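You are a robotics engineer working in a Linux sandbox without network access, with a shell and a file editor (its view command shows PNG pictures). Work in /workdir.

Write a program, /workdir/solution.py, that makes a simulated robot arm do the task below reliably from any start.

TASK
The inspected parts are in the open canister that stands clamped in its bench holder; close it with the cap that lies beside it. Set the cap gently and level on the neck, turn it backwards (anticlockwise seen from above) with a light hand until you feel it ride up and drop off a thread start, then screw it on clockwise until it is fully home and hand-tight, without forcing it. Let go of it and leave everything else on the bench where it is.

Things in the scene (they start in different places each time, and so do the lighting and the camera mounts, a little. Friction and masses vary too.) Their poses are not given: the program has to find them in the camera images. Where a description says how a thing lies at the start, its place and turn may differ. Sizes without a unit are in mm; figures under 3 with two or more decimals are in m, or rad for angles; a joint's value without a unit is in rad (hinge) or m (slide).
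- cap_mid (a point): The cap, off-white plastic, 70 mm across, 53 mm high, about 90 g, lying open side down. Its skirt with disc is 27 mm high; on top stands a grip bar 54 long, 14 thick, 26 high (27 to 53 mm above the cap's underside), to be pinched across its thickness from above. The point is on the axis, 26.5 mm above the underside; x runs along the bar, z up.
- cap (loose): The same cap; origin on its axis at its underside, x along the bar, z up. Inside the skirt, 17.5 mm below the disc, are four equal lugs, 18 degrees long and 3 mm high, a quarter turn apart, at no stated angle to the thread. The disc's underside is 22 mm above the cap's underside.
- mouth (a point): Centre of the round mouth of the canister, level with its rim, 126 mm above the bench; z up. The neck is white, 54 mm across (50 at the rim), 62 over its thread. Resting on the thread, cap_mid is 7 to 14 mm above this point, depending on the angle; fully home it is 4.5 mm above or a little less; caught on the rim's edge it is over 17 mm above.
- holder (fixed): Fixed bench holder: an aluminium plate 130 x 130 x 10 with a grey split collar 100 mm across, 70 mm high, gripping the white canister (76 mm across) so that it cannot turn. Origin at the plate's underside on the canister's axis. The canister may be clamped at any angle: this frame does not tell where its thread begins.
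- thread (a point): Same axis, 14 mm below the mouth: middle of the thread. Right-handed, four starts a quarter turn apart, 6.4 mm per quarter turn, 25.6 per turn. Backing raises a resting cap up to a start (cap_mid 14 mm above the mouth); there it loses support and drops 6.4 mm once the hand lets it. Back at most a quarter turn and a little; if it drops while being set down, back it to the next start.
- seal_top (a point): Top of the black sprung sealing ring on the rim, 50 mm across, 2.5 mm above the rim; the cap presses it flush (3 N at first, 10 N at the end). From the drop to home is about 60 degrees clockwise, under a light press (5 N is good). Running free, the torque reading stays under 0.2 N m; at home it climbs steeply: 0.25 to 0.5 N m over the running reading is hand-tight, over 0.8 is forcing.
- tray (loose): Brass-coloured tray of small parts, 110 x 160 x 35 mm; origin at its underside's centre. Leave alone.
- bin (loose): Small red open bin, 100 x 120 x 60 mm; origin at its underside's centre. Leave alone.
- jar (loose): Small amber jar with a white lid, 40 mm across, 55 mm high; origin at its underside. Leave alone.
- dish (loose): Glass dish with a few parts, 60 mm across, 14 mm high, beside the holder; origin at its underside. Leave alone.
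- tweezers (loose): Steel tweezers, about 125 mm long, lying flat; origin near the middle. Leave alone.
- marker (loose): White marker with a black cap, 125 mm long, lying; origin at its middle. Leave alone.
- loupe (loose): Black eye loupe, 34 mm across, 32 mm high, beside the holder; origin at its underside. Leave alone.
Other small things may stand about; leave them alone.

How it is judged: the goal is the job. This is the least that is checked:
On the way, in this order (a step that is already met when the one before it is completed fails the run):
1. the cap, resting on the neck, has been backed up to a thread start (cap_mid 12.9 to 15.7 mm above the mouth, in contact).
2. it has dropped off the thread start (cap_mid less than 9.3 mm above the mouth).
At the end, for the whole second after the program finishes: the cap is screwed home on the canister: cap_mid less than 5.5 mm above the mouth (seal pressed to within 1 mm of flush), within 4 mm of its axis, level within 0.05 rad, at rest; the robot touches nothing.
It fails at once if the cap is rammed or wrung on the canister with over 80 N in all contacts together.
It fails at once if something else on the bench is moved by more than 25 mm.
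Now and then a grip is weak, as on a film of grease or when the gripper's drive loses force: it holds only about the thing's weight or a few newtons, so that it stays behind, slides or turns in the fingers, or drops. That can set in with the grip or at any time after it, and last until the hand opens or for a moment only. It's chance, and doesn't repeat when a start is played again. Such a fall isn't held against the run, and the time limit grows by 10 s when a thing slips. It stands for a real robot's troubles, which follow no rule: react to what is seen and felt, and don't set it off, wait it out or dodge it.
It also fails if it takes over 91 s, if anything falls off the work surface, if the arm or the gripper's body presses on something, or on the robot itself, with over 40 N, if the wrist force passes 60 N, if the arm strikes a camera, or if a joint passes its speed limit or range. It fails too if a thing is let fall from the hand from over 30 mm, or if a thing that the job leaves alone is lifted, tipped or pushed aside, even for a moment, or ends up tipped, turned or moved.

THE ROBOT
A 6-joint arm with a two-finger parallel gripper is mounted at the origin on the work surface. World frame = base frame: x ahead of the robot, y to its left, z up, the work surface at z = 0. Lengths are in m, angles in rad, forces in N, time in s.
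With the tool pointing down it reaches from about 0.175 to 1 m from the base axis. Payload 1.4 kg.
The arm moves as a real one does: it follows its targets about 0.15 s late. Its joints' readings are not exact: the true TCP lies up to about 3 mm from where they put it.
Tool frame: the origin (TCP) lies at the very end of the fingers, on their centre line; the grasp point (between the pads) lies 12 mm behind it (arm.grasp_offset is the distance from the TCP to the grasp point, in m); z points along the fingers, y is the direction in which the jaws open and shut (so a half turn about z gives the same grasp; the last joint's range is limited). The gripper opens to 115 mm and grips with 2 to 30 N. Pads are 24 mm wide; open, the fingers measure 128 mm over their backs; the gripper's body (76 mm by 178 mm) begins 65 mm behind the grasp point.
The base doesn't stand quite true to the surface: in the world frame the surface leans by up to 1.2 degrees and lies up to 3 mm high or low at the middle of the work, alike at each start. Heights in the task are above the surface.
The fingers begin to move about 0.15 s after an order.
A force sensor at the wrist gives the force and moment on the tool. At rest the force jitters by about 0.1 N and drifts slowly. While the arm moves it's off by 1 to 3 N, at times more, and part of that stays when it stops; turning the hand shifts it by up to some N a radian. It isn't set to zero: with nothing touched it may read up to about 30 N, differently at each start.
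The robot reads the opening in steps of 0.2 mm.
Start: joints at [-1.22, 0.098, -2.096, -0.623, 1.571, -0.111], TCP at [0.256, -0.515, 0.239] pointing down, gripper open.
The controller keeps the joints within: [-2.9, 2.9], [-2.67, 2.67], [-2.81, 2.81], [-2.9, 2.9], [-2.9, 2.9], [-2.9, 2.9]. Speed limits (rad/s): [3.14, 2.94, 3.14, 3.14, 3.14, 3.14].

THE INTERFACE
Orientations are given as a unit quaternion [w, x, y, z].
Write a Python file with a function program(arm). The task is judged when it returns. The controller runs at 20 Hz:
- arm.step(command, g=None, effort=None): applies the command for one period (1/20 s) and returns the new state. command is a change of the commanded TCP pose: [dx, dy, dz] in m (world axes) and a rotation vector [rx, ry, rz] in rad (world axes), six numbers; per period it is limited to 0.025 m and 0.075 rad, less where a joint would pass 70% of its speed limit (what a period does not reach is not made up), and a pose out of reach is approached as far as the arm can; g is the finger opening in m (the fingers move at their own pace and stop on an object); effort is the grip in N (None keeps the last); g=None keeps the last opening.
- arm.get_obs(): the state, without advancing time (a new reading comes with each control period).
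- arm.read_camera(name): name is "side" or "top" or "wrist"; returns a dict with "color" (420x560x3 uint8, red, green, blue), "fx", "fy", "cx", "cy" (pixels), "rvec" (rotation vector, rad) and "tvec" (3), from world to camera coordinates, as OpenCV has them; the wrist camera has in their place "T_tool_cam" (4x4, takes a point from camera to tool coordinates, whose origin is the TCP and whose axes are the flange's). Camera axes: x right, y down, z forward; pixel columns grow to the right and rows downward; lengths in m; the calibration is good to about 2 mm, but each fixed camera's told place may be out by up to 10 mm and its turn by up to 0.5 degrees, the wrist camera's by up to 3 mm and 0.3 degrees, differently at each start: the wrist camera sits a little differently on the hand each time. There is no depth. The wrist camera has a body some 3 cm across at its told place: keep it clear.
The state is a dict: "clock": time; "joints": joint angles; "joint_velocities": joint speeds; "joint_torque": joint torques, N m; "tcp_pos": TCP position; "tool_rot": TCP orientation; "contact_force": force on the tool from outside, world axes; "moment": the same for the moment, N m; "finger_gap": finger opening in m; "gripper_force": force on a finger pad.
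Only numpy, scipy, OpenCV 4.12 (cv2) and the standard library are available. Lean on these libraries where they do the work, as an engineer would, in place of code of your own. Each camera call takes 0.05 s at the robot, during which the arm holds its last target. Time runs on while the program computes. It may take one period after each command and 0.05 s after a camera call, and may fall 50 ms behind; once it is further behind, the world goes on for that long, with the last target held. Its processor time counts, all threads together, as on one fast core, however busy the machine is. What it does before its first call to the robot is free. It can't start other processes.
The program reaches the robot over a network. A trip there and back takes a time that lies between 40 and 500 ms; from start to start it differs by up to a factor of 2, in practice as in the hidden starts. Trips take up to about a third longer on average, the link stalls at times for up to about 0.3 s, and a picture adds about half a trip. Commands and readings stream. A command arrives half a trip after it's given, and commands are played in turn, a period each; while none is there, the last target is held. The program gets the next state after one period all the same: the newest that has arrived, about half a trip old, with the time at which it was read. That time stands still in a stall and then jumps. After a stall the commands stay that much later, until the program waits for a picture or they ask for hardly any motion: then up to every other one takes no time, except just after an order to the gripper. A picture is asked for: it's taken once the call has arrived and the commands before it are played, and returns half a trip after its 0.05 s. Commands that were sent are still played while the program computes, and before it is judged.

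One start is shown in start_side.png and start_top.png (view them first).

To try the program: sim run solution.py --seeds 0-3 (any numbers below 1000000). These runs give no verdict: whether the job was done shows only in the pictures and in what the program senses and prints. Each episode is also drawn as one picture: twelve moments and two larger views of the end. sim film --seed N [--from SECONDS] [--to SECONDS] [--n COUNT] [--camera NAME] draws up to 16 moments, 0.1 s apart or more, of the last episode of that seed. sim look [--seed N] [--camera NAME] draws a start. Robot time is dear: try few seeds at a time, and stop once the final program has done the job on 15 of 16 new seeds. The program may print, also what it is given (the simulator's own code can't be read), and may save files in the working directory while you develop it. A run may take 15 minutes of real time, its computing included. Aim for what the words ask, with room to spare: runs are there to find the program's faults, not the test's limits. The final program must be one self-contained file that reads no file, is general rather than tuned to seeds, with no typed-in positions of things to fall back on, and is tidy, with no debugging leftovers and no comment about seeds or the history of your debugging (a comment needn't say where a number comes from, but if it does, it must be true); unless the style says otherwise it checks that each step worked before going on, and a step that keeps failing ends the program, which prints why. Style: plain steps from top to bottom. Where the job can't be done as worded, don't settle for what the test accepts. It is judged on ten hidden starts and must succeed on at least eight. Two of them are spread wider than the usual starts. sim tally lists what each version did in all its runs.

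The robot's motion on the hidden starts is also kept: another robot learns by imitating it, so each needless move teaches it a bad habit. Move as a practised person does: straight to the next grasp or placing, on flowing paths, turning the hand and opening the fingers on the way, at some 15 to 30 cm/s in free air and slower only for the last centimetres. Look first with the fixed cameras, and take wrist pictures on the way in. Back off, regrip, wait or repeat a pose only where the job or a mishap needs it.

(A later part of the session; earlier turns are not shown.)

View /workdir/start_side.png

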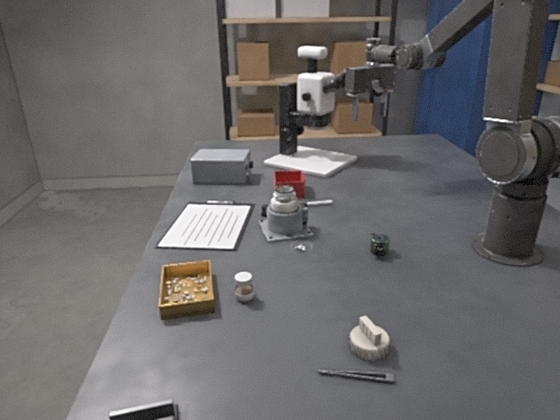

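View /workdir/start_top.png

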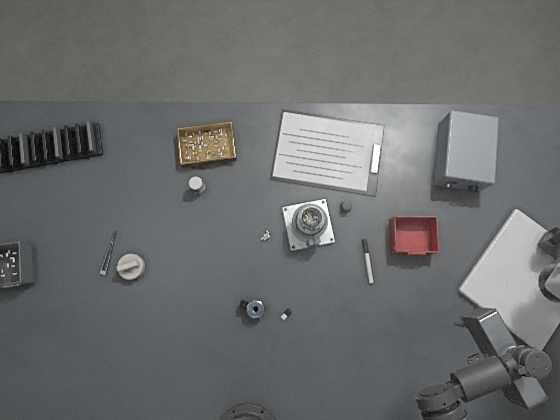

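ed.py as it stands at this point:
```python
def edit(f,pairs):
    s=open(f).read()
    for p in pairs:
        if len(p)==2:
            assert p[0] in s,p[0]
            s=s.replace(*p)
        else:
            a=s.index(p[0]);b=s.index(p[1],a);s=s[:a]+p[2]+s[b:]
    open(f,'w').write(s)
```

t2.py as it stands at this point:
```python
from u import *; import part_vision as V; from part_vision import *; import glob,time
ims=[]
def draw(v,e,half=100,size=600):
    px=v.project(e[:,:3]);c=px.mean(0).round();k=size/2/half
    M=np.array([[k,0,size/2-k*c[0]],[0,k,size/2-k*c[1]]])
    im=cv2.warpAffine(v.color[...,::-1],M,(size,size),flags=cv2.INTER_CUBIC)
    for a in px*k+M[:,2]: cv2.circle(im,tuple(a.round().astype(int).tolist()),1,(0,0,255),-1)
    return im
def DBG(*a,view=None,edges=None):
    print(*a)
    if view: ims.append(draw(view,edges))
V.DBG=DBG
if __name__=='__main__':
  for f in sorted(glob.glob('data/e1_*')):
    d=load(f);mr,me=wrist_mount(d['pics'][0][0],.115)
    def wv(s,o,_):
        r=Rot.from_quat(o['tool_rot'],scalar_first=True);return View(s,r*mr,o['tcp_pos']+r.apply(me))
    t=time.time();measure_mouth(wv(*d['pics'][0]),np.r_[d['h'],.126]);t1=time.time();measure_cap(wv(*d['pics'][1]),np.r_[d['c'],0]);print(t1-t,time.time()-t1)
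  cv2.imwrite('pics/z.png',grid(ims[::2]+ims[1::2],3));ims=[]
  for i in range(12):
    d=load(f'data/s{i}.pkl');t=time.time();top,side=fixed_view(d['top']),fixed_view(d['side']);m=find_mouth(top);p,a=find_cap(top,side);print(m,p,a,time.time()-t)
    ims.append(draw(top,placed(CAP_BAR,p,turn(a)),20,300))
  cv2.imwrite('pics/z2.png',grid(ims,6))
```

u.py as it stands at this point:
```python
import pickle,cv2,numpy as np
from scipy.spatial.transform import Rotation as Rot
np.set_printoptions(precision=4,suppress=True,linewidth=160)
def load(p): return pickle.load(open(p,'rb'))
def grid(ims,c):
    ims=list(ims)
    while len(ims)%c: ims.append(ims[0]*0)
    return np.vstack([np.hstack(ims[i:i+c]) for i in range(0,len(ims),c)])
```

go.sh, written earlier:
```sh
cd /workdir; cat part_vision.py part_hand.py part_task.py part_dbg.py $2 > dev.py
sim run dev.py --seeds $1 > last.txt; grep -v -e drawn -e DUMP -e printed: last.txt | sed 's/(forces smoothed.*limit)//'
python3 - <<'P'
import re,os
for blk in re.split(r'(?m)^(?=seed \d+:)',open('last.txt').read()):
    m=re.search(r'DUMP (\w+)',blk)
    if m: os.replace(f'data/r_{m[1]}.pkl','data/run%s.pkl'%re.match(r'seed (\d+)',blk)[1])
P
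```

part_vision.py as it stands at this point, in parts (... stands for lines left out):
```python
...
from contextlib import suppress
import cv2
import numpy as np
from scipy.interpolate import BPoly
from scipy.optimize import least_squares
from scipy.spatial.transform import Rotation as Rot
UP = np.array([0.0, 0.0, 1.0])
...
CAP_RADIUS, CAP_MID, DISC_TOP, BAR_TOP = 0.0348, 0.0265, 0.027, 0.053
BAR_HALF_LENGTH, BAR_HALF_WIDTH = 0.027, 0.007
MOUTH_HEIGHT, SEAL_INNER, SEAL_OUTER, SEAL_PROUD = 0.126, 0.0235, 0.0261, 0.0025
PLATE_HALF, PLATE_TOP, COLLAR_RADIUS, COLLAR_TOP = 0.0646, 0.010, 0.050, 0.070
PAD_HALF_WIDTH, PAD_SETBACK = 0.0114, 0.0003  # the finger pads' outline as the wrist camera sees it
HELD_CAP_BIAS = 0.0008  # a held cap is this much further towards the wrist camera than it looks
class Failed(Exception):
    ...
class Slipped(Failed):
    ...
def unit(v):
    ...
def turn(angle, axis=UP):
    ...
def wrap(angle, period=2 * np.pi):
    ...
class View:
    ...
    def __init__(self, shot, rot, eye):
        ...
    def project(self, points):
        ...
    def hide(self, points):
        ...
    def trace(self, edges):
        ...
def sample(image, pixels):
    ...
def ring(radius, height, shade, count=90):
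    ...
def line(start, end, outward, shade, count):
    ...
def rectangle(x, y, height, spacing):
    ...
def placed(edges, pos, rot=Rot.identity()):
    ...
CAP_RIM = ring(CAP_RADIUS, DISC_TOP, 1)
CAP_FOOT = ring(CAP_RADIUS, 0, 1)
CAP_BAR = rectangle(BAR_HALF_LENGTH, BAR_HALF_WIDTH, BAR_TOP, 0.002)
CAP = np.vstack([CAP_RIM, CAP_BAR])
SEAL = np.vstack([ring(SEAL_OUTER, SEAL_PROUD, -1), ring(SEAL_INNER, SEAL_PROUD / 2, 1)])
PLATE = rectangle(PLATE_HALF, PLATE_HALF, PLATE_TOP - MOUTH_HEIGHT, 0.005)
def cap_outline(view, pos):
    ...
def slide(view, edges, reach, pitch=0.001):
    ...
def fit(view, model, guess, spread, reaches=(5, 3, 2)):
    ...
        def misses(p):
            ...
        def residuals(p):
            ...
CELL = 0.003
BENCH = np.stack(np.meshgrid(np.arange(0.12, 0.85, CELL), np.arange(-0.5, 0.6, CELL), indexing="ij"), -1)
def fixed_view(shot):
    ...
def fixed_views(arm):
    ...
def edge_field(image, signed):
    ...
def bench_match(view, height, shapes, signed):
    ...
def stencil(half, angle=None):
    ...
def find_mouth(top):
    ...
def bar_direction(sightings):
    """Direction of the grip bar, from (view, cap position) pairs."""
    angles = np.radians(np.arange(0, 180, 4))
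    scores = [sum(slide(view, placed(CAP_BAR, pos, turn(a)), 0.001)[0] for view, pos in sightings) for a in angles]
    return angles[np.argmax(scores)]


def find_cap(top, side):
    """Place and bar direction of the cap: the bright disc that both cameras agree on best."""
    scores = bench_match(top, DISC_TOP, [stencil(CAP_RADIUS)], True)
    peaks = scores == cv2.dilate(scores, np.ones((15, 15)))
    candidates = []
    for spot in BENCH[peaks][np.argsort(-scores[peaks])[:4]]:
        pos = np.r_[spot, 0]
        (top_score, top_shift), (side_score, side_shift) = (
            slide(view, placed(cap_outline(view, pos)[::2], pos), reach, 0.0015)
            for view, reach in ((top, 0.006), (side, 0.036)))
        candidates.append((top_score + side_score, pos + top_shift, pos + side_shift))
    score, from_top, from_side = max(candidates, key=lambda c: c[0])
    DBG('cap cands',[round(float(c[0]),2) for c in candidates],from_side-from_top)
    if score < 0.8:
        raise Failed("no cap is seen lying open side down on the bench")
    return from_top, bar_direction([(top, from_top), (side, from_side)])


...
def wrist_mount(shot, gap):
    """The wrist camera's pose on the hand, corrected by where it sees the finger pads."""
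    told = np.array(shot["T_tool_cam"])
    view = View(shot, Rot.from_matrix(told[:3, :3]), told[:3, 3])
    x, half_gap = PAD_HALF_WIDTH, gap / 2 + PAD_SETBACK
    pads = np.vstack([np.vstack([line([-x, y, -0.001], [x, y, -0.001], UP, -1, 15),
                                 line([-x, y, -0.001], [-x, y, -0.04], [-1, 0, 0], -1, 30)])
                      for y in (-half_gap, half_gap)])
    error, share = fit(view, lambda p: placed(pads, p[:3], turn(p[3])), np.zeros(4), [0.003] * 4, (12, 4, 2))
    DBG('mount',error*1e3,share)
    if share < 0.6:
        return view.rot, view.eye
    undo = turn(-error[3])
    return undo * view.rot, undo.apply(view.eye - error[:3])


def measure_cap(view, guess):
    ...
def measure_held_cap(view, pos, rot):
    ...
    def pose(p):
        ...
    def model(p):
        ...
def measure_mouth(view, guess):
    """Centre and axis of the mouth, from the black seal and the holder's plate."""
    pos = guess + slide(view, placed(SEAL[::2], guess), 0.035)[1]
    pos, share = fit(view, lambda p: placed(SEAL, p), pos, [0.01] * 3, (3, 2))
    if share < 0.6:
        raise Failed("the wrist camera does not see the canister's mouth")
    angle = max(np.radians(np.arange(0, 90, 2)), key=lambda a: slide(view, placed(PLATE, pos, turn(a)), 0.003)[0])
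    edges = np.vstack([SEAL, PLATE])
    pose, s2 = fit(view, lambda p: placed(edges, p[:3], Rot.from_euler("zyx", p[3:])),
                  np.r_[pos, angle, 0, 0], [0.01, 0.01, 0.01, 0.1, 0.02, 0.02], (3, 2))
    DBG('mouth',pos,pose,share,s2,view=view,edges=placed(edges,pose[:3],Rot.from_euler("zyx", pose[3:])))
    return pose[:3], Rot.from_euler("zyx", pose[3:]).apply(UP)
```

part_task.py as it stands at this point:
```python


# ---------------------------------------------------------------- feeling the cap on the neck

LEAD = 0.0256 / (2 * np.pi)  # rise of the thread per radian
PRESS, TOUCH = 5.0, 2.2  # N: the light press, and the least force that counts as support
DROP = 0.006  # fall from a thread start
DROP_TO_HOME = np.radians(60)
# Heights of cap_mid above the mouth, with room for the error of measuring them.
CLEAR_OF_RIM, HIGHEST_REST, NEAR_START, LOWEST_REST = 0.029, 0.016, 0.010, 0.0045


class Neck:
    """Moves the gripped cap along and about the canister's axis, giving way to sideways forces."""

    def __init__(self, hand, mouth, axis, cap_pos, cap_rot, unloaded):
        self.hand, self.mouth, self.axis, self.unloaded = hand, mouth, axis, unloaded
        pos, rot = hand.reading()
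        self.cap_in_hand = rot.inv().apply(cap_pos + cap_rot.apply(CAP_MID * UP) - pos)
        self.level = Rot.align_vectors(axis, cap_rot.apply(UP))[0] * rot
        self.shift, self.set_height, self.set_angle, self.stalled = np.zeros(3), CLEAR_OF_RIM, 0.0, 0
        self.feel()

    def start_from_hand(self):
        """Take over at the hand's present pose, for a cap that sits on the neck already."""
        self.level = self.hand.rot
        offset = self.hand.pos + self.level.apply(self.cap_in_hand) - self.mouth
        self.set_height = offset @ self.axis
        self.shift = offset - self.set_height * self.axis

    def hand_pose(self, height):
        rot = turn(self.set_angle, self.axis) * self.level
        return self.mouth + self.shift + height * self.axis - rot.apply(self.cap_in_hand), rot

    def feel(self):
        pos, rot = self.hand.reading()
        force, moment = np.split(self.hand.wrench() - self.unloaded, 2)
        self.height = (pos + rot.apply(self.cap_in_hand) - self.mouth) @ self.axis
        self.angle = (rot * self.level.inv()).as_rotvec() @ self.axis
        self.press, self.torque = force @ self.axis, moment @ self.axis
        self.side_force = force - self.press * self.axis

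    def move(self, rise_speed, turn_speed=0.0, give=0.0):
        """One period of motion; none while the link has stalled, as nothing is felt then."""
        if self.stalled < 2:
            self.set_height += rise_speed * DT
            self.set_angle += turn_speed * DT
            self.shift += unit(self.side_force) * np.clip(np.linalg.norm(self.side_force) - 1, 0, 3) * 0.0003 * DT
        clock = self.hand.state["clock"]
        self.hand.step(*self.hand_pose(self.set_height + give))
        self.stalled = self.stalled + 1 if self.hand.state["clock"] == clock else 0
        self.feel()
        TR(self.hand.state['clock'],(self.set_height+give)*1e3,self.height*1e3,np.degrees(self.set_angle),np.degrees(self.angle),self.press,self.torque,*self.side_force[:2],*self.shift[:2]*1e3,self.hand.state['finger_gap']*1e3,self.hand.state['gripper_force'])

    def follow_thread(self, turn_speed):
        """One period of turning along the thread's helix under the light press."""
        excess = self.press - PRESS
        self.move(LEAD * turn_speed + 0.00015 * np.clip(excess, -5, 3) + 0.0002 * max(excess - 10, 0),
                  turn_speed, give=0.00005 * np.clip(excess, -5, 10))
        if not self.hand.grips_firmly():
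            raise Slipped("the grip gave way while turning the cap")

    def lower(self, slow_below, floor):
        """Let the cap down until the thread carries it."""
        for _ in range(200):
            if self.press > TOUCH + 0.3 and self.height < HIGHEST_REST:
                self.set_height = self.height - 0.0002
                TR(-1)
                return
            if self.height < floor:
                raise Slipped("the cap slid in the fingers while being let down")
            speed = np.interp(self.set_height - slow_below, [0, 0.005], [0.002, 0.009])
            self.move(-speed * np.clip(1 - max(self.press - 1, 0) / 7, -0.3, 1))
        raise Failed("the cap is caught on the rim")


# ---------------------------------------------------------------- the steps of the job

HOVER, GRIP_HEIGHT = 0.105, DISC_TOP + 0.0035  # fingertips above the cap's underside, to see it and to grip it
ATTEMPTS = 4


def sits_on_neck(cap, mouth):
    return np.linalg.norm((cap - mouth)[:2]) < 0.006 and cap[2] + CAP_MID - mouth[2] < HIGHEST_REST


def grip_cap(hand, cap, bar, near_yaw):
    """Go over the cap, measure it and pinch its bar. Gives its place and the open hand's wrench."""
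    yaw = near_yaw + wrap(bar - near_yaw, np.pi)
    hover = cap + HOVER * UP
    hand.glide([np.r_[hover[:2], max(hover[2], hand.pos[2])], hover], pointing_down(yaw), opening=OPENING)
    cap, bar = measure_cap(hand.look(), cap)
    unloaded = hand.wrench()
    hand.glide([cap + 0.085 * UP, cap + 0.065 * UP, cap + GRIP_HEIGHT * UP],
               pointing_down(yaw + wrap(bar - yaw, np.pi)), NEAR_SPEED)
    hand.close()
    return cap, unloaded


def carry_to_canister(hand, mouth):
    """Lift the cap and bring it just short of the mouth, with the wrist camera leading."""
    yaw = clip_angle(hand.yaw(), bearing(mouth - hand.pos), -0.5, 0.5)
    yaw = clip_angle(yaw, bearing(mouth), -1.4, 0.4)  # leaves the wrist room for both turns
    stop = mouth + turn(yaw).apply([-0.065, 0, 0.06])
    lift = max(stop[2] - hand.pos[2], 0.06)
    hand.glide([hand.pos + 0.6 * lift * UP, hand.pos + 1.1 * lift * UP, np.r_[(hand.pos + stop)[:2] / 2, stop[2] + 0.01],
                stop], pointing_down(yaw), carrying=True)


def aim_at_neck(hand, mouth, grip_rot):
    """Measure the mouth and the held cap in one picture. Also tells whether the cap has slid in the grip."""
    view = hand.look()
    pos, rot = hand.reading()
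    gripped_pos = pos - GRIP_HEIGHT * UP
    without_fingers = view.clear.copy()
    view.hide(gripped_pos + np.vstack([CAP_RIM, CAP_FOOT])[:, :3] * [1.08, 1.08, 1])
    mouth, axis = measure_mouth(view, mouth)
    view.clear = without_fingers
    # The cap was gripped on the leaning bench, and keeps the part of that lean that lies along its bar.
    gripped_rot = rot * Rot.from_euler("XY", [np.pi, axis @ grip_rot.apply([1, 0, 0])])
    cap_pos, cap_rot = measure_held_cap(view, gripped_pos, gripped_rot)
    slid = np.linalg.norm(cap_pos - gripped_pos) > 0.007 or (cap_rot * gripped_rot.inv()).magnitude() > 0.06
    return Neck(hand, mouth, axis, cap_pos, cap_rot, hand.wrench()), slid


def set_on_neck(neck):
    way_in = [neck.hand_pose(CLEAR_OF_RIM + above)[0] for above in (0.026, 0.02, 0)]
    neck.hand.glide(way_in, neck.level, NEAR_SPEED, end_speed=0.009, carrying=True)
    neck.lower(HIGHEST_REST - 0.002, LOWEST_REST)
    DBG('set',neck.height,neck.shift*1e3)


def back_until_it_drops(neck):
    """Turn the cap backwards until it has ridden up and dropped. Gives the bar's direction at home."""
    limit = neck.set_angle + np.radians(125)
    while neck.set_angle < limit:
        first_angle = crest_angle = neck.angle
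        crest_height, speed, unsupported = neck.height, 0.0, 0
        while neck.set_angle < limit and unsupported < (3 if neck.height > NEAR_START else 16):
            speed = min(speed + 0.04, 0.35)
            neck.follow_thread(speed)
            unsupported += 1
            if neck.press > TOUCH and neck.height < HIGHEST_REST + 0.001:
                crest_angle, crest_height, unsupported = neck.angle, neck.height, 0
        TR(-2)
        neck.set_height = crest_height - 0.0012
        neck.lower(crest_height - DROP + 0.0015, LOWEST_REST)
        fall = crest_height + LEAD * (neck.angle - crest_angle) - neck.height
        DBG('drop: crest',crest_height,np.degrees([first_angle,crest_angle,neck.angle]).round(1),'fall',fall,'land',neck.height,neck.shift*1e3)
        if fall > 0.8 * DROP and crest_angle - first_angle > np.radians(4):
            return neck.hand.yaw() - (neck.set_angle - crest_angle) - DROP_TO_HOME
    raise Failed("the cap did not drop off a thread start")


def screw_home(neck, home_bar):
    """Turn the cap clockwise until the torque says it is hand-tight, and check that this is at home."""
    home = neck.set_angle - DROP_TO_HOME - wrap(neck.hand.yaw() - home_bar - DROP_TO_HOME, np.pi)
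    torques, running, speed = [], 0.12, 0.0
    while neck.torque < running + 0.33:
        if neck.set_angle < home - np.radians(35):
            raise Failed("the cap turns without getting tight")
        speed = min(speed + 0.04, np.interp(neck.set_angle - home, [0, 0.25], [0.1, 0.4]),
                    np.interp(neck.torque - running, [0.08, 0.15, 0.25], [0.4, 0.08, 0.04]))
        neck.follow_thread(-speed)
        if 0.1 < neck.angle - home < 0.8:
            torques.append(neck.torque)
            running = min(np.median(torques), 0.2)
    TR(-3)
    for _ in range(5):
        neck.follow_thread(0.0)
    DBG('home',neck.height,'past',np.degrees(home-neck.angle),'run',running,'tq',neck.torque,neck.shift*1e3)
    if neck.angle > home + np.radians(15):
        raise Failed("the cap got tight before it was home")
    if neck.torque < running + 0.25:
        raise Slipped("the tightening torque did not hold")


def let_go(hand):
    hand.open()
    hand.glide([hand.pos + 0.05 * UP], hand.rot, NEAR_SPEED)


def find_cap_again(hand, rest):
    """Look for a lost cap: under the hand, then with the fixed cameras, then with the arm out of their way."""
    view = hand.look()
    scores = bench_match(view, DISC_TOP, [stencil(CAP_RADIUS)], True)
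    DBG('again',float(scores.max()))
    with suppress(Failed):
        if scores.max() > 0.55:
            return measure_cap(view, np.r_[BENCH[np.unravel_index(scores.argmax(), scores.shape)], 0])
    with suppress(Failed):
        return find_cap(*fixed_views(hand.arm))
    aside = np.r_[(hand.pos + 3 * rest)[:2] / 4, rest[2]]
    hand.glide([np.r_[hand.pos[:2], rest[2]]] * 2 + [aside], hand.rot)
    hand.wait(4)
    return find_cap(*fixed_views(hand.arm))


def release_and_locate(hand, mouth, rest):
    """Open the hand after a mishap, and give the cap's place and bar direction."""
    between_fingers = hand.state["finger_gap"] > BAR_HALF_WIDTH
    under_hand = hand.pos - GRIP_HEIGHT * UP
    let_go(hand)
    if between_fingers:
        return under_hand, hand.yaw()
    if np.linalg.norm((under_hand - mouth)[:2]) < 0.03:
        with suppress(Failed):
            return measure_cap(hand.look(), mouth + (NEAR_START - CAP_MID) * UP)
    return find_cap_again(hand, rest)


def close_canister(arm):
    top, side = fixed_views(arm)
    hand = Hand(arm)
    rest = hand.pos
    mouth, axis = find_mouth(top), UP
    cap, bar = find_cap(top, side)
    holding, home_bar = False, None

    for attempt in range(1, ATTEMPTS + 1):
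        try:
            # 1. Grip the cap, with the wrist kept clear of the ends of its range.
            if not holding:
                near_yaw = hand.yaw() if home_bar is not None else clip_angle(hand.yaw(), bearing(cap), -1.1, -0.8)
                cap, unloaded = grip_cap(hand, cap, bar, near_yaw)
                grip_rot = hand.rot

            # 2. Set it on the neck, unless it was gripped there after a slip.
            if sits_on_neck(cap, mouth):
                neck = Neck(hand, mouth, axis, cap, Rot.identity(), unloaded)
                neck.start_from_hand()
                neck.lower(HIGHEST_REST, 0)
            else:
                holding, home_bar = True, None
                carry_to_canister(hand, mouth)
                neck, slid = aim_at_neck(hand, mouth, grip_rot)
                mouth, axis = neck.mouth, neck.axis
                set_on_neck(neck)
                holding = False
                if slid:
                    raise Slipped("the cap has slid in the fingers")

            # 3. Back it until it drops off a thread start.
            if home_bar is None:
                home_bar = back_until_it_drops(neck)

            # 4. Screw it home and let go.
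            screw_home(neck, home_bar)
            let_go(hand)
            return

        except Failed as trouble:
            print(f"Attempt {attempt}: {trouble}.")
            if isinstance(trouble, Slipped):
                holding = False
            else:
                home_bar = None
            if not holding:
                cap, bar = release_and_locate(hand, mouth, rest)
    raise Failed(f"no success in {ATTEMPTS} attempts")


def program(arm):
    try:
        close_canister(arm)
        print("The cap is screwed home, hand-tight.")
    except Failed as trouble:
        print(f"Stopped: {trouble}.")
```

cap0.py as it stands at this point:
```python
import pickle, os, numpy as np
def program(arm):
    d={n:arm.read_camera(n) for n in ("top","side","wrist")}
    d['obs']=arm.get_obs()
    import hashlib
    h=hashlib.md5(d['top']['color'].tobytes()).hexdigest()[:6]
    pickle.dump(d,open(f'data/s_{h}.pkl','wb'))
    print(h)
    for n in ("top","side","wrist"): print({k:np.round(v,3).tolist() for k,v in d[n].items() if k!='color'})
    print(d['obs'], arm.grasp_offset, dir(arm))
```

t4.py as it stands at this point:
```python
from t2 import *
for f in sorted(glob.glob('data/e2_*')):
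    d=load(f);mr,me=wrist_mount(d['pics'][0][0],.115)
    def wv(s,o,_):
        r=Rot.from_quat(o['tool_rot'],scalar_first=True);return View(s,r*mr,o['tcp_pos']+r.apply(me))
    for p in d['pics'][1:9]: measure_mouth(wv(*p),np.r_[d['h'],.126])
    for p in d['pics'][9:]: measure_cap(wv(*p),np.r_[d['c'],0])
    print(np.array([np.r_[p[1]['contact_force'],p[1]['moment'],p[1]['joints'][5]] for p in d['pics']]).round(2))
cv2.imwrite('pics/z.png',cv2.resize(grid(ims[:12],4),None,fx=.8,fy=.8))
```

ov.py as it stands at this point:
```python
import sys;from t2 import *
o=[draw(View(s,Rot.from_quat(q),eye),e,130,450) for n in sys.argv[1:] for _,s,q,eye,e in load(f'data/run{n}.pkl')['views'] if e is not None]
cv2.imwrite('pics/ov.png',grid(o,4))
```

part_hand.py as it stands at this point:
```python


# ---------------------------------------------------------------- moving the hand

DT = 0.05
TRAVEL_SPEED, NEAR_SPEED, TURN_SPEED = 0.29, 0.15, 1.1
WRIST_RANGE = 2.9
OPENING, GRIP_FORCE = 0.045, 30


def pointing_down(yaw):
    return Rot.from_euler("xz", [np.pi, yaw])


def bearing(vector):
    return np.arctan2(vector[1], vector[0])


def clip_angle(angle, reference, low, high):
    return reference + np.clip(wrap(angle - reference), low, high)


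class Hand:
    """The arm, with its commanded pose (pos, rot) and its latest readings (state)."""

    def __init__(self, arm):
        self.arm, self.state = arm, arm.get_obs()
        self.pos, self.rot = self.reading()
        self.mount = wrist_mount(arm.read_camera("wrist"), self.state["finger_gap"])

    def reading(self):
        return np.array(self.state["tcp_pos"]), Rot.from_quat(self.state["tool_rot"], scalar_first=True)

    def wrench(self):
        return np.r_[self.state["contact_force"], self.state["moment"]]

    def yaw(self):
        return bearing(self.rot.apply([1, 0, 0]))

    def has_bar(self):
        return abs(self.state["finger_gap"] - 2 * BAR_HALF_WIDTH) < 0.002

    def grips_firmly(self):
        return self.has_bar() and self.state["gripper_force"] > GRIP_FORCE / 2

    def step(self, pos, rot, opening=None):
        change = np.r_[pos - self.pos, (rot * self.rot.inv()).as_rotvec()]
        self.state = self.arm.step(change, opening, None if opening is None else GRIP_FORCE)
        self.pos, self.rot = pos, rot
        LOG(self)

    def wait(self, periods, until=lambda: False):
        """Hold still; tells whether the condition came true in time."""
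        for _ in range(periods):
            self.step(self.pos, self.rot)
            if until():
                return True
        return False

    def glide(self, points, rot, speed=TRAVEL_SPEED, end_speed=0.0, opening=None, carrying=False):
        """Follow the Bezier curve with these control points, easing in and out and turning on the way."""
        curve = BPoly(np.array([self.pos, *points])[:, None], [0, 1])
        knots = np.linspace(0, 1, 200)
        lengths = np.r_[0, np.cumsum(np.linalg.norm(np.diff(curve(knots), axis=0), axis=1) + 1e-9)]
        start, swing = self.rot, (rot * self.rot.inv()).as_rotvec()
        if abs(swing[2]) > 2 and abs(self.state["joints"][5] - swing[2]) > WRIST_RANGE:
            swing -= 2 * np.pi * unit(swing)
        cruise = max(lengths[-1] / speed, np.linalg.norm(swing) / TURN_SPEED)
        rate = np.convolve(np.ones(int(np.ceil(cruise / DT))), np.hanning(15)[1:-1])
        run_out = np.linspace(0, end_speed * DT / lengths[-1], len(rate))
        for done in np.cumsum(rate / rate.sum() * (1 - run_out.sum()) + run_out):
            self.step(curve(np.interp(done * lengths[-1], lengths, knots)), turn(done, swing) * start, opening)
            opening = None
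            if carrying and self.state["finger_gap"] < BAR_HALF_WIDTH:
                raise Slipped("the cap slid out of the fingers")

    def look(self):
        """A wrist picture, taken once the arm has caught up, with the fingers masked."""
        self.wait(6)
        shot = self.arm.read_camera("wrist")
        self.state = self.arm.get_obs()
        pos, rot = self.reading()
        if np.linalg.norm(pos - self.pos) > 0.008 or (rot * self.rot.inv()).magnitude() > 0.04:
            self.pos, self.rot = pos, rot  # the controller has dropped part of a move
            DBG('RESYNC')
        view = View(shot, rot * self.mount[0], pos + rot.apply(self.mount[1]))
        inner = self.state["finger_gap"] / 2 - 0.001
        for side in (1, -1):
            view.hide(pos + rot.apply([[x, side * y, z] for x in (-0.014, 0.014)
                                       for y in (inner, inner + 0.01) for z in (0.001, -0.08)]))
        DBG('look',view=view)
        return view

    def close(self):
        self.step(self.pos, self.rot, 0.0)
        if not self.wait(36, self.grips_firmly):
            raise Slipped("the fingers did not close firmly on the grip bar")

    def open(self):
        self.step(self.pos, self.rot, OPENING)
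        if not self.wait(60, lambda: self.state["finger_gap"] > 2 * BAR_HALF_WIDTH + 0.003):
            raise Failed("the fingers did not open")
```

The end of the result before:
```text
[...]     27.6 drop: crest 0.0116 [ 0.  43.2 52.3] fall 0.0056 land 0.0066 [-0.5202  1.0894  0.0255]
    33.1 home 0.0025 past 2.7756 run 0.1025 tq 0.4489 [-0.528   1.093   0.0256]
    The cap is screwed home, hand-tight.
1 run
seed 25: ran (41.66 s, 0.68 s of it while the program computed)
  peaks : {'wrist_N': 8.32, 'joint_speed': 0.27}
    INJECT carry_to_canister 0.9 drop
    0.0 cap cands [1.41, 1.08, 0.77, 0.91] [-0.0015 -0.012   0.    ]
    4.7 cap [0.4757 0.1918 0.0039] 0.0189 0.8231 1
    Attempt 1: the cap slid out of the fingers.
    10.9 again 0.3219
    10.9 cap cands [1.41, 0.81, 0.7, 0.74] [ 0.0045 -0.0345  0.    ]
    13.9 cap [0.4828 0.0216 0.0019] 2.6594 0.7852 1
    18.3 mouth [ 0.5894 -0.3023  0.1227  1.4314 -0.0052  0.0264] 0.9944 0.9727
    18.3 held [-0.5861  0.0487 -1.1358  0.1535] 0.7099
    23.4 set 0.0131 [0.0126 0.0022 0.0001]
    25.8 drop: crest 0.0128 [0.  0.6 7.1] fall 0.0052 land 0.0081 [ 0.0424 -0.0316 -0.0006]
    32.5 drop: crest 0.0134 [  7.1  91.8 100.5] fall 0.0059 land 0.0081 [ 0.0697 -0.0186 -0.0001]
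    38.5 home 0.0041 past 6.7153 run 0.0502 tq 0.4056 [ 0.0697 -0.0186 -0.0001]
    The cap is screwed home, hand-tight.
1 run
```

```bash
cd /workdir; python3 - <<'E'
from ed import edit
edit('part_vision.py',[("reach, 0.0015)","reach, 0.002)"),("(side, 0.036)","(side, 0.05)"),("def find_cap(top, side):","def find_cap(top, side, least_score=0.9):"),("score < 0.8:","score < least_score:")])
edit('part_task.py',[("find_cap(*fixed_views(hand.arm))","find_cap(*fixed_views(hand.arm), least_score=1.25)")])
E
sim run cap0.py --seeds 100-147 > log1.txt; cat > t9.py <<'E'
from t2 import *;import re
hs=re.findall(r'printed:\n\s+(\w{6})',open('log1.txt').read());o=[]
for i,h in enumerate(hs):
    d=load(f'data/s_{h}.pkl');L=[];V.DBG=lambda *a,**k:L.append(a)
    top,side=fixed_view(d['top']),fixed_view(d['side']);m=find_mouth(top);p,a=find_cap(top,side);wrist_mount(d['wrist'],.115)
    print(100+i,m[:2],p[:2],L[0][1],L[0][2][:2],L[1][1].round(1),round(L[1][2],2))
    o+=[draw(top,placed(CAP_BAR,p,turn(a)),20,150),draw(top,placed(SEAL[::12],m),40,150)]
cv2.imwrite('pics/z.png',grid(o,12))
E
python3 t9.py
```

View /workdir/pics/z.png

```text
100 [ 0.486 -0.08 ] [0.543 0.239] [1.59, 0.87, 0.94, 1.12] [0.006 0.008] [-1.3 -0.9  0.1  0.3] 0.99
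101 [ 0.465 -0.053] [0.461 0.279] [1.65, 0.99, 0.88, 1.12] [-0.004 -0.016] [-0.7 -0.4 -0.6 -3.8] 0.99
102 [ 0.6   -0.065] [0.644 0.267] [1.43, 0.94, 1.11, 0.86] [-0.01  -0.044] [ 1.7 -1.   3.1 -2.2] 0.99
103 [ 0.432 -0.035] [0.592 0.076] [1.43, 1.02, 0.93, 1.16] [0.026 0.012] [-0.7  0.7  0.5 -0.9] 1.0
104 [ 0.534 -0.014] [0.497 0.187] [1.37, 1.04, 1.02, 1.15] [-0.004 -0.032] [-0.9 -1.7 -1.7 -6.3] 0.98
105 [ 0.552 -0.065] [0.572 0.15 ] [1.48, 0.85, 0.93, 0.95] [-0.02  -0.038] [ 1.1  2.  -0.1 -5.8] 1.0
106 [ 0.486 -0.089] [0.418 0.262] [1.46, 0.78, 1.12, 0.88] [-0.004 -0.01 ] [ 0.8 -0.4 -0.6 -4. ] 0.97
107 [ 0.444 -0.209] [0.557 0.076] [1.59, 1.06, 0.87, 0.82] [0.    0.006] [ 0.6  0.1  1.3 -4.8] 0.99
108 [ 0.516 -0.218] [0.374 0.273] [1.62, 1.05, 0.85, 0.86] [0.004 0.002] [-1.5 -1.   2.1 -0.9] 0.97
109 [ 0.573 -0.029] [0.561 0.204] [1.54, 0.86, 1.03, 0.97] [-0.002  0.01 ] [1.4 2.2 0.1 1.6] 1.0
110 [ 0.594 -0.02 ] [0.644 0.216] [1.67, 1.09, 0.84, 0.75] [ 0.024 -0.04 ] [-1.2 -0.6 -1.  -2.7] 0.97
111 [ 0.435 -0.143] [0.555 0.21 ] [1.46, 1.14, 0.91, 0.91] [ 0.002 -0.012] [-0.3 -0.1  0.2 -4.9] 1.0
112 [ 0.456 -0.074] [0.5   0.231] [1.52, 1.1, 0.9, 1.0] [-0.012 -0.044] [ 0.9  1.1 -0.3 -4.4] 0.99
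113 [ 0.468 -0.101] [0.683 0.108] [1.38, 1.1, 1.12, 0.86] [-0.002 -0.02 ] [ 3.2 -0.2  0.3  1.3] 1.0
114 [ 0.459 -0.197] [0.483 0.115] [1.67, 1.05, 1.12, 0.87] [ 0.004 -0.008] [-0.3 -0.6  2.  -4. ] 1.0
115 [ 0.45  -0.131] [0.56  0.335] [1.49, 1.07, 0.83, 1.07] [ 0.004 -0.028] [ 1.8 -0.8  3.4 -2.6] 0.99
116 [ 0.519 -0.131] [0.467 0.072] [1.59, 1.01, 1.11, 0.85] [-0.002 -0.026] [ 3.1 -2.2  0.9  0.2] 0.97
117 [ 0.483 -0.119] [0.609 0.124] [1.46, 0.97, 1.02, 0.78] [-0.002 -0.014] [ 1.7 -0.5  3.2 -1.2] 0.98
118 [0.507 0.007] [0.512 0.222] [1.64, 0.77, 1.09, 0.88] [-0.002 -0.018] [ 1.  -1.6  1.4  0.4] 0.99
119 [ 0.642 -0.014] [0.554 0.12 ] [1.53, 0.96, 0.88, 0.83] [-0.002 -0.002] [-2.2  0.1 -1.   2. ] 0.99
120 [ 0.534 -0.239] [0.645 0.225] [1.53, 0.95, 1.11, 0.87] [ 0.002 -0.004] [ 1.1 -2.1  1.1 -1. ] 0.99
121 [ 0.456 -0.209] [0.504 0.254] [1.46, 0.83, 0.94, 0.93] [ 0.012 -0.002] [ 2.3  1.2 -0.6 -3.2] 0.99
122 [ 0.477 -0.296] [0.557 0.168] [1.58, 1.11, 1.02, 0.87] [ 0.004 -0.028] [-0.2 -0.2  2.1 -1.5] 0.98
123 [ 0.501 -0.209] [0.584 0.248] [1.58, 1.15, 1.07, 0.82] [-0.008 -0.03 ] [ 0.1 -1.  -0.8 -3.9] 0.96
124 [ 0.48 -0.14] [0.647 0.057] [1.65, 0.82, 0.92, 0.93] [-0.03   0.008] [-1.3 -0.4  1.4 -5. ] 1.0
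125 [ 0.534 -0.191] [0.555 0.192] [1.68, 1.08, 0.86, 0.78] [ 0.    -0.012] [ 0.8  0.4  0.1 -2.5] 0.98
126 [ 0.468 -0.023] [0.367 0.297] [1.48, 1.13, 0.83, 0.85] [-0.008 -0.026] [-0.2 -1.6  0.7 -2.2] 0.96
127 [ 0.465 -0.146] [0.428 0.243] [1.6, 1.1, 0.81, 0.9] [-0.014 -0.032] [-0.2 -1.6  1.6 -4.1] 1.0
128 [ 0.495 -0.215] [0.48  0.305] [1.61, 1.0, 1.04, 0.94] [ 0.    -0.004] [ 2.7  1.   0.3 -0.3] 1.0
129 [ 0.537 -0.239] [0.507 0.171] [1.49, 0.94, 1.1, 0.85] [-0.004 -0.028] [-0.6 -1.9  1.5 -1.6] 0.98
130 [ 0.546 -0.272] [0.447 0.048] [1.53, 1.09, 0.89, 1.1] [-0.006 -0.048] [-0.9  2.   0.9 -5.1] 0.93
131 [ 0.534 -0.167] [0.56  0.269] [1.61, 0.91, 1.1, 1.02] [-0.004 -0.012] [ 1.8 -1.7  1.2 -3.5] 0.99
132 [ 0.462 -0.002] [0.458 0.252] [1.45, 0.91, 1.09, 0.91] [-0.016 -0.016] [ 0.8  0.5 -0.7 -3.6] 0.96
133 [ 0.54  -0.086] [0.578 0.336] [1.65, 1.14, 0.88, 0.82] [-0.02 -0.03] [ 2.5 -0.7 -0.6 -1.8] 0.91
134 [ 0.567 -0.068] [0.639 0.213] [1.62, 1.1, 0.84, 1.0] [0. 0.] [ 2.1 -2.7  1.8  0. ] 1.0
135 [ 0.468 -0.101] [0.566 0.366] [1.53, 0.76, 1.02, 0.9] [-0.004 -0.002] [-0.1 -1.6  3.  -4. ] 0.97
136 [ 0.423 -0.29 ] [0.545 0.276] [1.57, 1.11, 0.93, 0.9] [-0.006 -0.016] [ 1.5 -3.1  1.6 -3.1] 0.98
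137 [ 0.54  -0.245] [0.534 0.219] [1.51, 1.11, 0.83, 0.95] [ 0.008 -0.038] [ 3.3  0.4  0.8 -0.6] 0.98
138 [ 0.522 -0.113] [0.432 0.276] [1.65, 1.1, 0.86, 0.9] [-0.008 -0.014] [ 1.9 -4.3  0.  -3.6] 1.0
139 [ 0.612 -0.125] [0.572 0.118] [1.62, 0.8, 1.12, 0.92] [-0.012  0.006] [-1.  -1.3 -0.5 -0.2] 0.98
140 [ 0.633 -0.056] [0.591 0.124] [1.56, 1.13, 0.8, 0.98] [ 0.004 -0.006] [ 0.7 -1.4 -0.7 -3.4] 1.0
141 [ 0.552 -0.032] [0.501 0.219] [1.47, 0.89, 1.13, 0.77] [-0.006 -0.014] [-1.1  0.1 -1.6 -2. ] 0.93
142 [ 0.39  -0.272] [0.593 0.204] [1.54, 1.01, 1.07, 0.85] [ 0.004 -0.014] [-1.1  0.3 -0.1 -3. ] 0.88
143 [ 0.474 -0.092] [0.482 0.171] [1.65, 0.86, 1.06, 0.96] [ 0.    -0.016] [-0.1 -0.2  2.4 -4.1] 0.98
144 [ 0.549 -0.179] [0.495 0.231] [1.51, 0.95, 1.11, 0.9] [ 0.012 -0.028] [ 1.2 -1.3  3.5  2. ] 1.0
145 [ 0.585 -0.11 ] [0.486 0.126] [1.62, 1.01, 1.12, 0.88] [ 0.008 -0.014] [-0.8 -0.2 -2.  -3.5] 0.98
146 [ 0.6   -0.062] [0.489 0.126] [1.55, 1.11, 1.06, 1.11] [-0.014 -0.026] [-0.9  2.   0.7  1.5] 0.99
147 [ 0.522 -0.017] [0.408 0.174] [1.65, 0.87, 1.0, 0.84] [0.004 0.006] [ 1.  -1.4  1.  -0.1] 0.06
```

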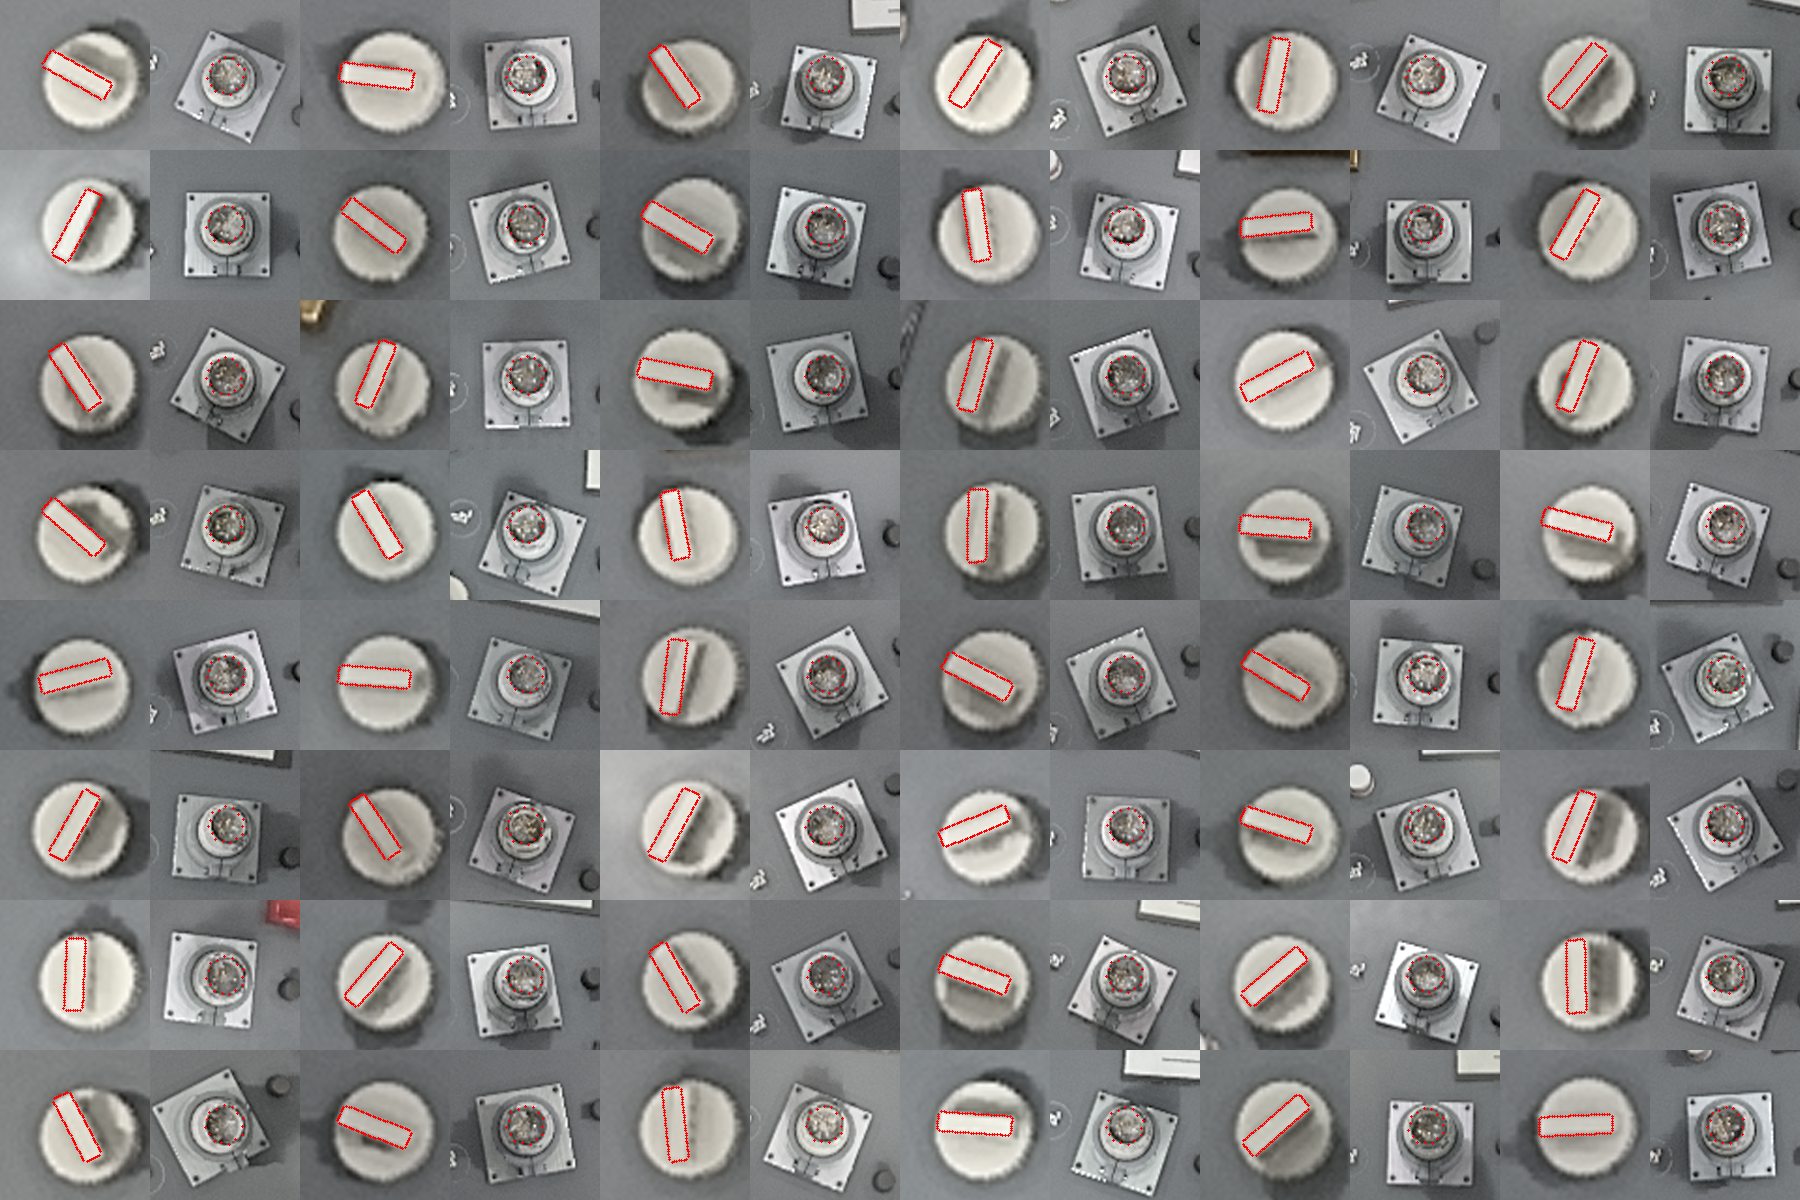

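```bash
cd /workdir; python3 - <<'E'
from u import *;import re
hs=re.findall(r'printed:\n\s+(\w{6})',open('log1.txt').read())
cv2.imwrite('pics/z.png',np.hstack([load(f'data/s_{hs[i]}.pkl')['wrist']['color'][...,::-1] for i in(47,42,33)]))
E
```

View /workdir/pics/z.png

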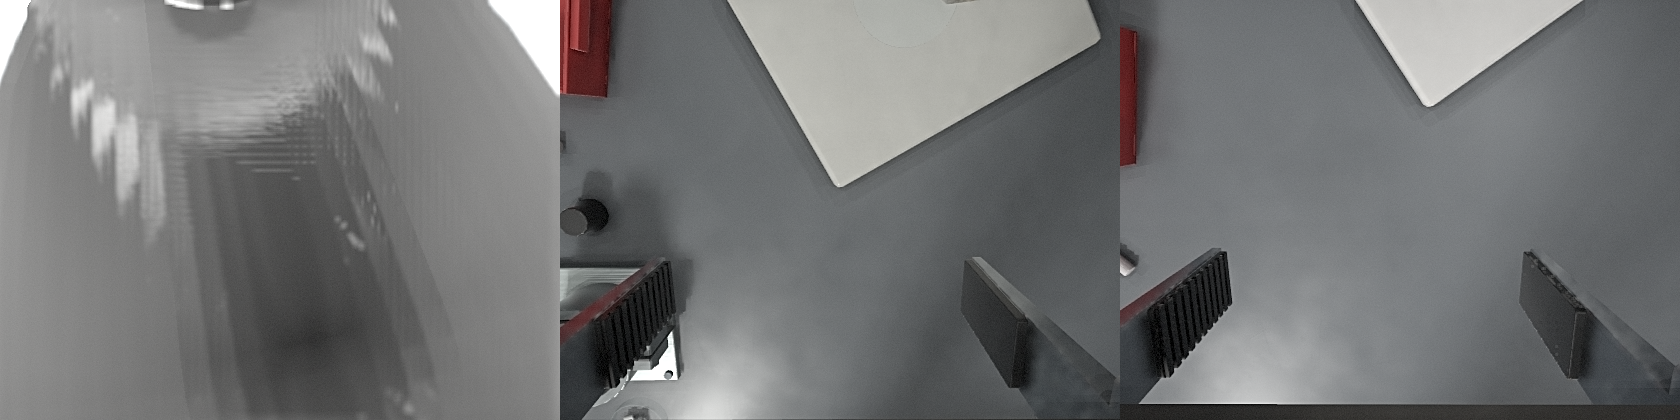

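```bash
cd /workdir; python3 - <<'E'
from t2 import *
for n in range(12):
    w=load(f'data/s{n}.pkl')['wrist'];L=[];V.DBG=lambda *a,**k:L.append(a)
    wrist_mount(w,.115);wrist_mount(dict(w,color=load(f'data/run{n}.pkl')['views'][0][1]['color']),.045);print(L[0][1].round(1),(L[1][1]-L[0][1]).round(1),round(L[1][2],2))
from ed import edit
edit('part_vision.py',[('corrected by where it sees the finger pads."""','corrected by where it sees the finger pads, and whether it saw them."""'),("return view.rot, view.eye\n","return (view.rot, view.eye), False\n"),("return undo * view.rot, undo.apply(view.eye - error[:3])","return (undo * view.rot, undo.apply(view.eye - error[:3])), True")])
edit('part_hand.py',[("self.mount = wrist","self.mount, self.calibrated = wrist"),("        pos, rot = self.reading()\n        if np","""        if not self.calibrated and self.state["finger_gap"] > self.grip_width() + FINGER_ROOM / 2:
            self.mount, self.calibrated = wrist_mount(shot, self.state["finger_gap"])
        pos, rot = self.reading()
        if np""")])
E
bash go.sh 147; bash go.sh 142
```

```text
[-1.1  0.3 -0.7 -5.7] [-0.9  0.1  1.1  4.3] 0.88
[-0.7 -2.6 -0.1 -3.4] [-1.1 -0.1  1.6  2.9] 0.99
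[-1.7 -0.1  0.8 -0.8] [ 4.6  2.2 -9.6  0.4] 0.61
[ 0.7 -0.6 -1.  -4. ] [ 4.4  2.4 -9.9  2.9] 0.63
[ 1.2 -0.5  2.5 -3.8] [-1.1 -0.   0.5  2.9] 0.92
[ 2.7  0.1  1.6 -1.3] [ -1.   -0.1 -11.8  -0.3] 0.63
[ 0.4  0.4 -1.9 -3.6] [-1.2 -0.   1.2  2.8] 0.93
[ 0.4 -1.4 -0.4 -4. ] [-0.6  0.2  0.2  4. ] 0.86
[-0.2 -1.5 -0.2  1.1] [-1.  -0.2  1.2 -0.5] 0.92
[ 0.4  0.6 -0.4 -2.6] [-0.9 -0.   2.9  3.5] 0.77
[-1.1 -2.5  1.7 -3.8] [ 3.4  2.  -7.5  3.5] 0.71
[-1.8  0.4  1.4  0.7] [ 0.3  0.4 -1.  -1.1] 0.68
seed 147: ran (33.82 s, 0.54 s of it while the program computed)
  peaks : {'wrist_N': 52.1, 'joint_speed': 0.32}
    0.0 mount [-1.2255 -1.8192 -0.0658  0.0873] 0.0333
    0.0 cap cands [1.65, 0.87, 1.0, 0.84] [0.004 0.006 0.   ]
    4.7 mount [ 2.1454  1.1632 -1.8129 -0.4619] 0.6444
    4.7 cap [ 0.4101  0.1778 -0.0006] 1.5829 0.8387 1
    8.7 mouth [ 0.5252 -0.0132  0.1223  0.0507  0.0021  0.0231] 0.9833 0.9418
    8.7 held [ 0.9324  1.0164 -1.9391 -2.9751] 0.777
    13.3 set 0.0139 [-0.4948 -0.0639 -0.0004]
    14.5 drop: crest 0.0136 [-0.  -0.   7.1] fall 0.0016 land 0.0125 [-0.8572 -0.1035 -0.0006]
    18.1 drop: crest 0.0126 [ 7.1  7.3 37.3] fall 0.0062 land 0.0085 [-1.4438 -0.0919  0.0009]
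    24.9 drop: crest 0.0137 [ 37.3 117.5 129.7] fall 0.0059 land 0.0087 [-2.5008 -1.9735 -0.0404]
    30.5 home 0.0045 past 5.024 run 0.0924 tq 0.4761 [-2.5536 -1.9655 -0.0401]
    The cap is screwed home, hand-tight.
1 run
seed 142: ran (38.35 s, 0.65 s of it while the program computed)
  peaks : {'wrist_N': 12.01, 'joint_speed': 0.26}
    0.0 mount [-1.1845  0.2507 -0.0527 -3.4671] 0.9
    0.0 cap cands [1.54, 1.01, 1.07, 0.85] [ 0.004 -0.014  0.   ]
    5.0 cap [0.5921 0.1906 0.0046] 0.4864 0.7928 1
    Attempt 1: the cap slid out of the fingers.
    9.9 again 0.7815
    9.9 cap [0.588  0.1928 0.0023] 0.4007 0.8162 1
    12.0 cap [0.588  0.1901 0.003 ] 0.385 0.7541 1
    17.1 mouth [ 0.392  -0.281   0.1227  0.4529 -0.0044  0.0252] 0.9944 0.9663
    17.1 held [ 0.3338  0.1541 -0.2962 -2.4288] 0.6716
    23.8 set 0.0104 [ 0.0006 -0.0161 -0.0004]
    29.3 drop: crest 0.0136 [-0.  53.1 66.3] fall 0.0059 land 0.0086 [-0.0846 -0.0617 -0.0019]
    35.1 home 0.0041 past 4.3757 run 0.0777 tq 0.4374 [-0.0795 -0.0604 -0.0019]
    The cap is screwed home, hand-tight.
1 run
```

```bash
cd /workdir; python3 - <<'E'
from u import *
L=load('data/run147.pkl')['log'];f=[np.linalg.norm(o['contact_force']-L[0][2]['contact_force']) for p,r,o in L];k=np.argmax(f);print(f[k],L[k][2]['clock'],L[k][2]['tcp_pos'])
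from ed import edit
edit('part_vision.py',[("    if share < 0.6:\n        return (view","    if share < 0.8:\n        return (view")])
edit('part_hand.py',[('not self.calibrated and self.state["finger_gap"] > self.grip_width() + FINGER_ROOM / 2','not self.calibrated and self.state["finger_gap"] > WIDE_OPEN - 0.005'),("FINGER_ROOM, GRIP_FORCE = 0.031, 30","WIDE_OPEN, FINGER_ROOM, GRIP_FORCE = 0.115, 0.031, 30")])
edit('part_task.py',[("    hover = cap + HOVER * UP\n","    hover, opening = cap + HOVER * UP, hand.grip_width() + FINGER_ROOM\n"),("opening=hand.grip_width() + FINGER_ROOM)","opening=opening if hand.calibrated else WIDE_OPEN)"),("- yaw, np.pi)), NEAR_SPEED)","- yaw, np.pi)), NEAR_SPEED, opening=opening)")])
E
bash go.sh 147; bash go.sh 30-35 | grep -v -e cands -e mount
```

```text
53.159101780824564 6.4917 [0.4099 0.1775 0.0325]
seed 147: ran (27.32 s, 0.52 s of it while the program computed)
  peaks : {'wrist_N': 10.03, 'joint_speed': 0.31}
    0.0 mount [-1.2255 -1.8192 -0.0658  0.0873] 0.0333
    0.0 cap cands [1.65, 0.87, 1.0, 0.84] [0.004 0.006 0.   ]
    4.7 mount [ 0.3894 -0.033   3.0403 -5.0326] 0.9667
    4.7 cap [0.409  0.1762 0.0039] 1.5784 0.8456 1
    8.8 mouth [ 0.5239 -0.0151  0.1272  0.0456  0.0024  0.0232] 0.9833 0.9522
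    8.8 held [ 0.1337 -0.1695 -0.9996 -0.9047] 0.7407
    14.5 set 0.0117 [ 0.     -0.0003 -0.    ]
    18.5 drop: crest 0.0129 [ 0.  29.  38.2] fall 0.0056 land 0.008 [-0.0282 -0.0982 -0.0022]
    24.1 home 0.004 past 6.6171 run 0.099 tq 0.4756 [-0.0478 -0.0949 -0.0021]
    The cap is screwed home, hand-tight.
1 run
seed 30: ran (28.9 s, 0.51 s of it while the program computed)
  peaks : {'wrist_N': 8.28, 'joint_speed': 0.36}
    4.5 cap [0.5429 0.1645 0.0026] 0.7771 0.7899 1
    9.0 mouth [ 0.4867 -0.2336  0.1237  0.086  -0.0024  0.0187] 1.0 0.9458
    9.0 held [-0.0442 -0.2014  0.2927 -2.6609] 0.7863
    15.4 set 0.0101 [-0.0049 -0.0006 -0.    ]
    20.7 drop: crest 0.0134 [ 0.  54.8 63.3] fall 0.0058 land 0.0082 [ 0.231  -0.1196 -0.0017]
    25.8 home 0.0043 past 3.831 run 0.0759 tq 0.4431 [ 0.231  -0.1196 -0.0017]
    The cap is screwed home, hand-tight.
seed 31: ran (25.66 s, 0.52 s of it while the program computed)
  peaks : {'wrist_N': 8.04, 'joint_speed': 0.35}
    4.5 cap [0.4525 0.1765 0.0045] 1.0599 0.8033 1
    8.7 mouth [ 0.5997 -0.1057  0.1258  1.5401  0.0041  0.0277] 1.0 0.9495
    8.7 held [-0.3449 -0.4945 -1.3151 -1.8773] 0.7391
    13.9 set 0.0124 [0. 0. 0.]
    17.4 drop: crest 0.0134 [-0.  20.3 28.2] fall 0.006 land 0.008 [ 0.011  -0.1371 -0.0038]
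    22.6 home 0.0042 past 5.0533 run 0.0684 tq 0.4698 [-0.0203 -0.1335 -0.0036]
    The cap is screwed home, hand-tight.
seed 32: ran (26.62 s, 0.53 s of it while the program computed)
  peaks : {'wrist_N': 8.01, 'joint_speed': 0.3}
    5.5 cap [0.5752 0.3579 0.0053] 1.0596 0.837 1
    10.1 mouth [ 0.4664 -0.0463  0.1258  1.3872  0.0001  0.0238] 0.9611 0.9414
    10.1 held [-1.12   -0.3235  1.0705 -4.0197] 0.812
    15.1 set 0.014 [0. 0. 0.]
    18.1 drop: crest 0.0143 [-0.   6.9 18.2] fall 0.0061 land 0.009 [ 0.1964 -0.0983 -0.0024]
    23.5 home 0.005 past 4.308 run 0.0904 tq 0.4878 [ 0.2241 -0.0535 -0.0013]
    The cap is screwed home, hand-tight.
seed 33: ran (31.39 s, 0.54 s of it while the program computed)
  peaks : {'wrist_N': 8.62, 'joint_speed': 0.23}
    4.7 cap [0.5607 0.2231 0.0041] 0.1985 0.7387 1
    9.3 mouth [ 0.4998 -0.1953  0.1241  1.3171 -0.0044  0.0223] 1.0 0.9756
    9.3 held [ 0.1618 -0.0919 -0.6857 -1.2593] 0.6194
    16.3 set 0.0088 [0. 0. 0.]
    22.3 drop: crest 0.0133 [-0.  72.2 80.3] fall 0.0059 land 0.008 [-0.0086 -0.0019 -0.0001]
    28.2 home 0.0039 past 5.9964 run 0.0978 tq 0.4686 [-0.0086 -0.0019 -0.0001]
    The cap is screwed home, hand-tight.
seed 34: ran (28.06 s, 0.52 s of it while the program computed)
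  peaks : {'wrist_N': 7.64, 'joint_speed': 0.31}
    4.8 cap [0.5149 0.2805 0.0048] 1.2307 0.8136 1
    9.3 mouth [ 0.491  -0.1512  0.1254  0.1501  0.0027  0.0241] 0.9882 0.9504
    9.3 held [-0.1454  0.0006 -0.6325 -3.5146] 0.6466
    15.0 set 0.0116 [-0.003   0.0027  0.0001]
    19.2 drop: crest 0.0124 [ 0.  24.2 37.3] fall 0.0055 land 0.0078 [ 0.1348 -0.3436 -0.0086]
    25.0 home 0.0034 past 7.5955 run 0.0631 tq 0.445 [ 0.1352 -0.3414 -0.0086]
    The cap is screwed home, hand-tight.
seed 35: ran (30.0 s, 0.5 s of it while the program computed)
  peaks : {'wrist_N': 14.06, 'joint_speed': 0.31}
    4.9 cap [0.3748 0.268  0.0052] 0.4414 0.8174 1
    9.3 mouth [ 0.4333 -0.0284  0.1271  0.4422  0.0004  0.0286] 1.0 0.9797
    9.3 held [-0.3931 -0.0971 -0.7621 -1.1178] 0.6791
    15.8 set 0.0104 [0. 0. 0.]
    20.9 drop: crest 0.0132 [-0.  48.2 60.3] fall 0.0059 land 0.0082 [-0.1062 -0.0409 -0.0011]
    26.9 home 0.0037 past 6.2731 run 0.1427 tq 0.4727 [-0.1732 -0.0231 -0.0006]
    The cap is screwed home, hand-tight.
6 run
```

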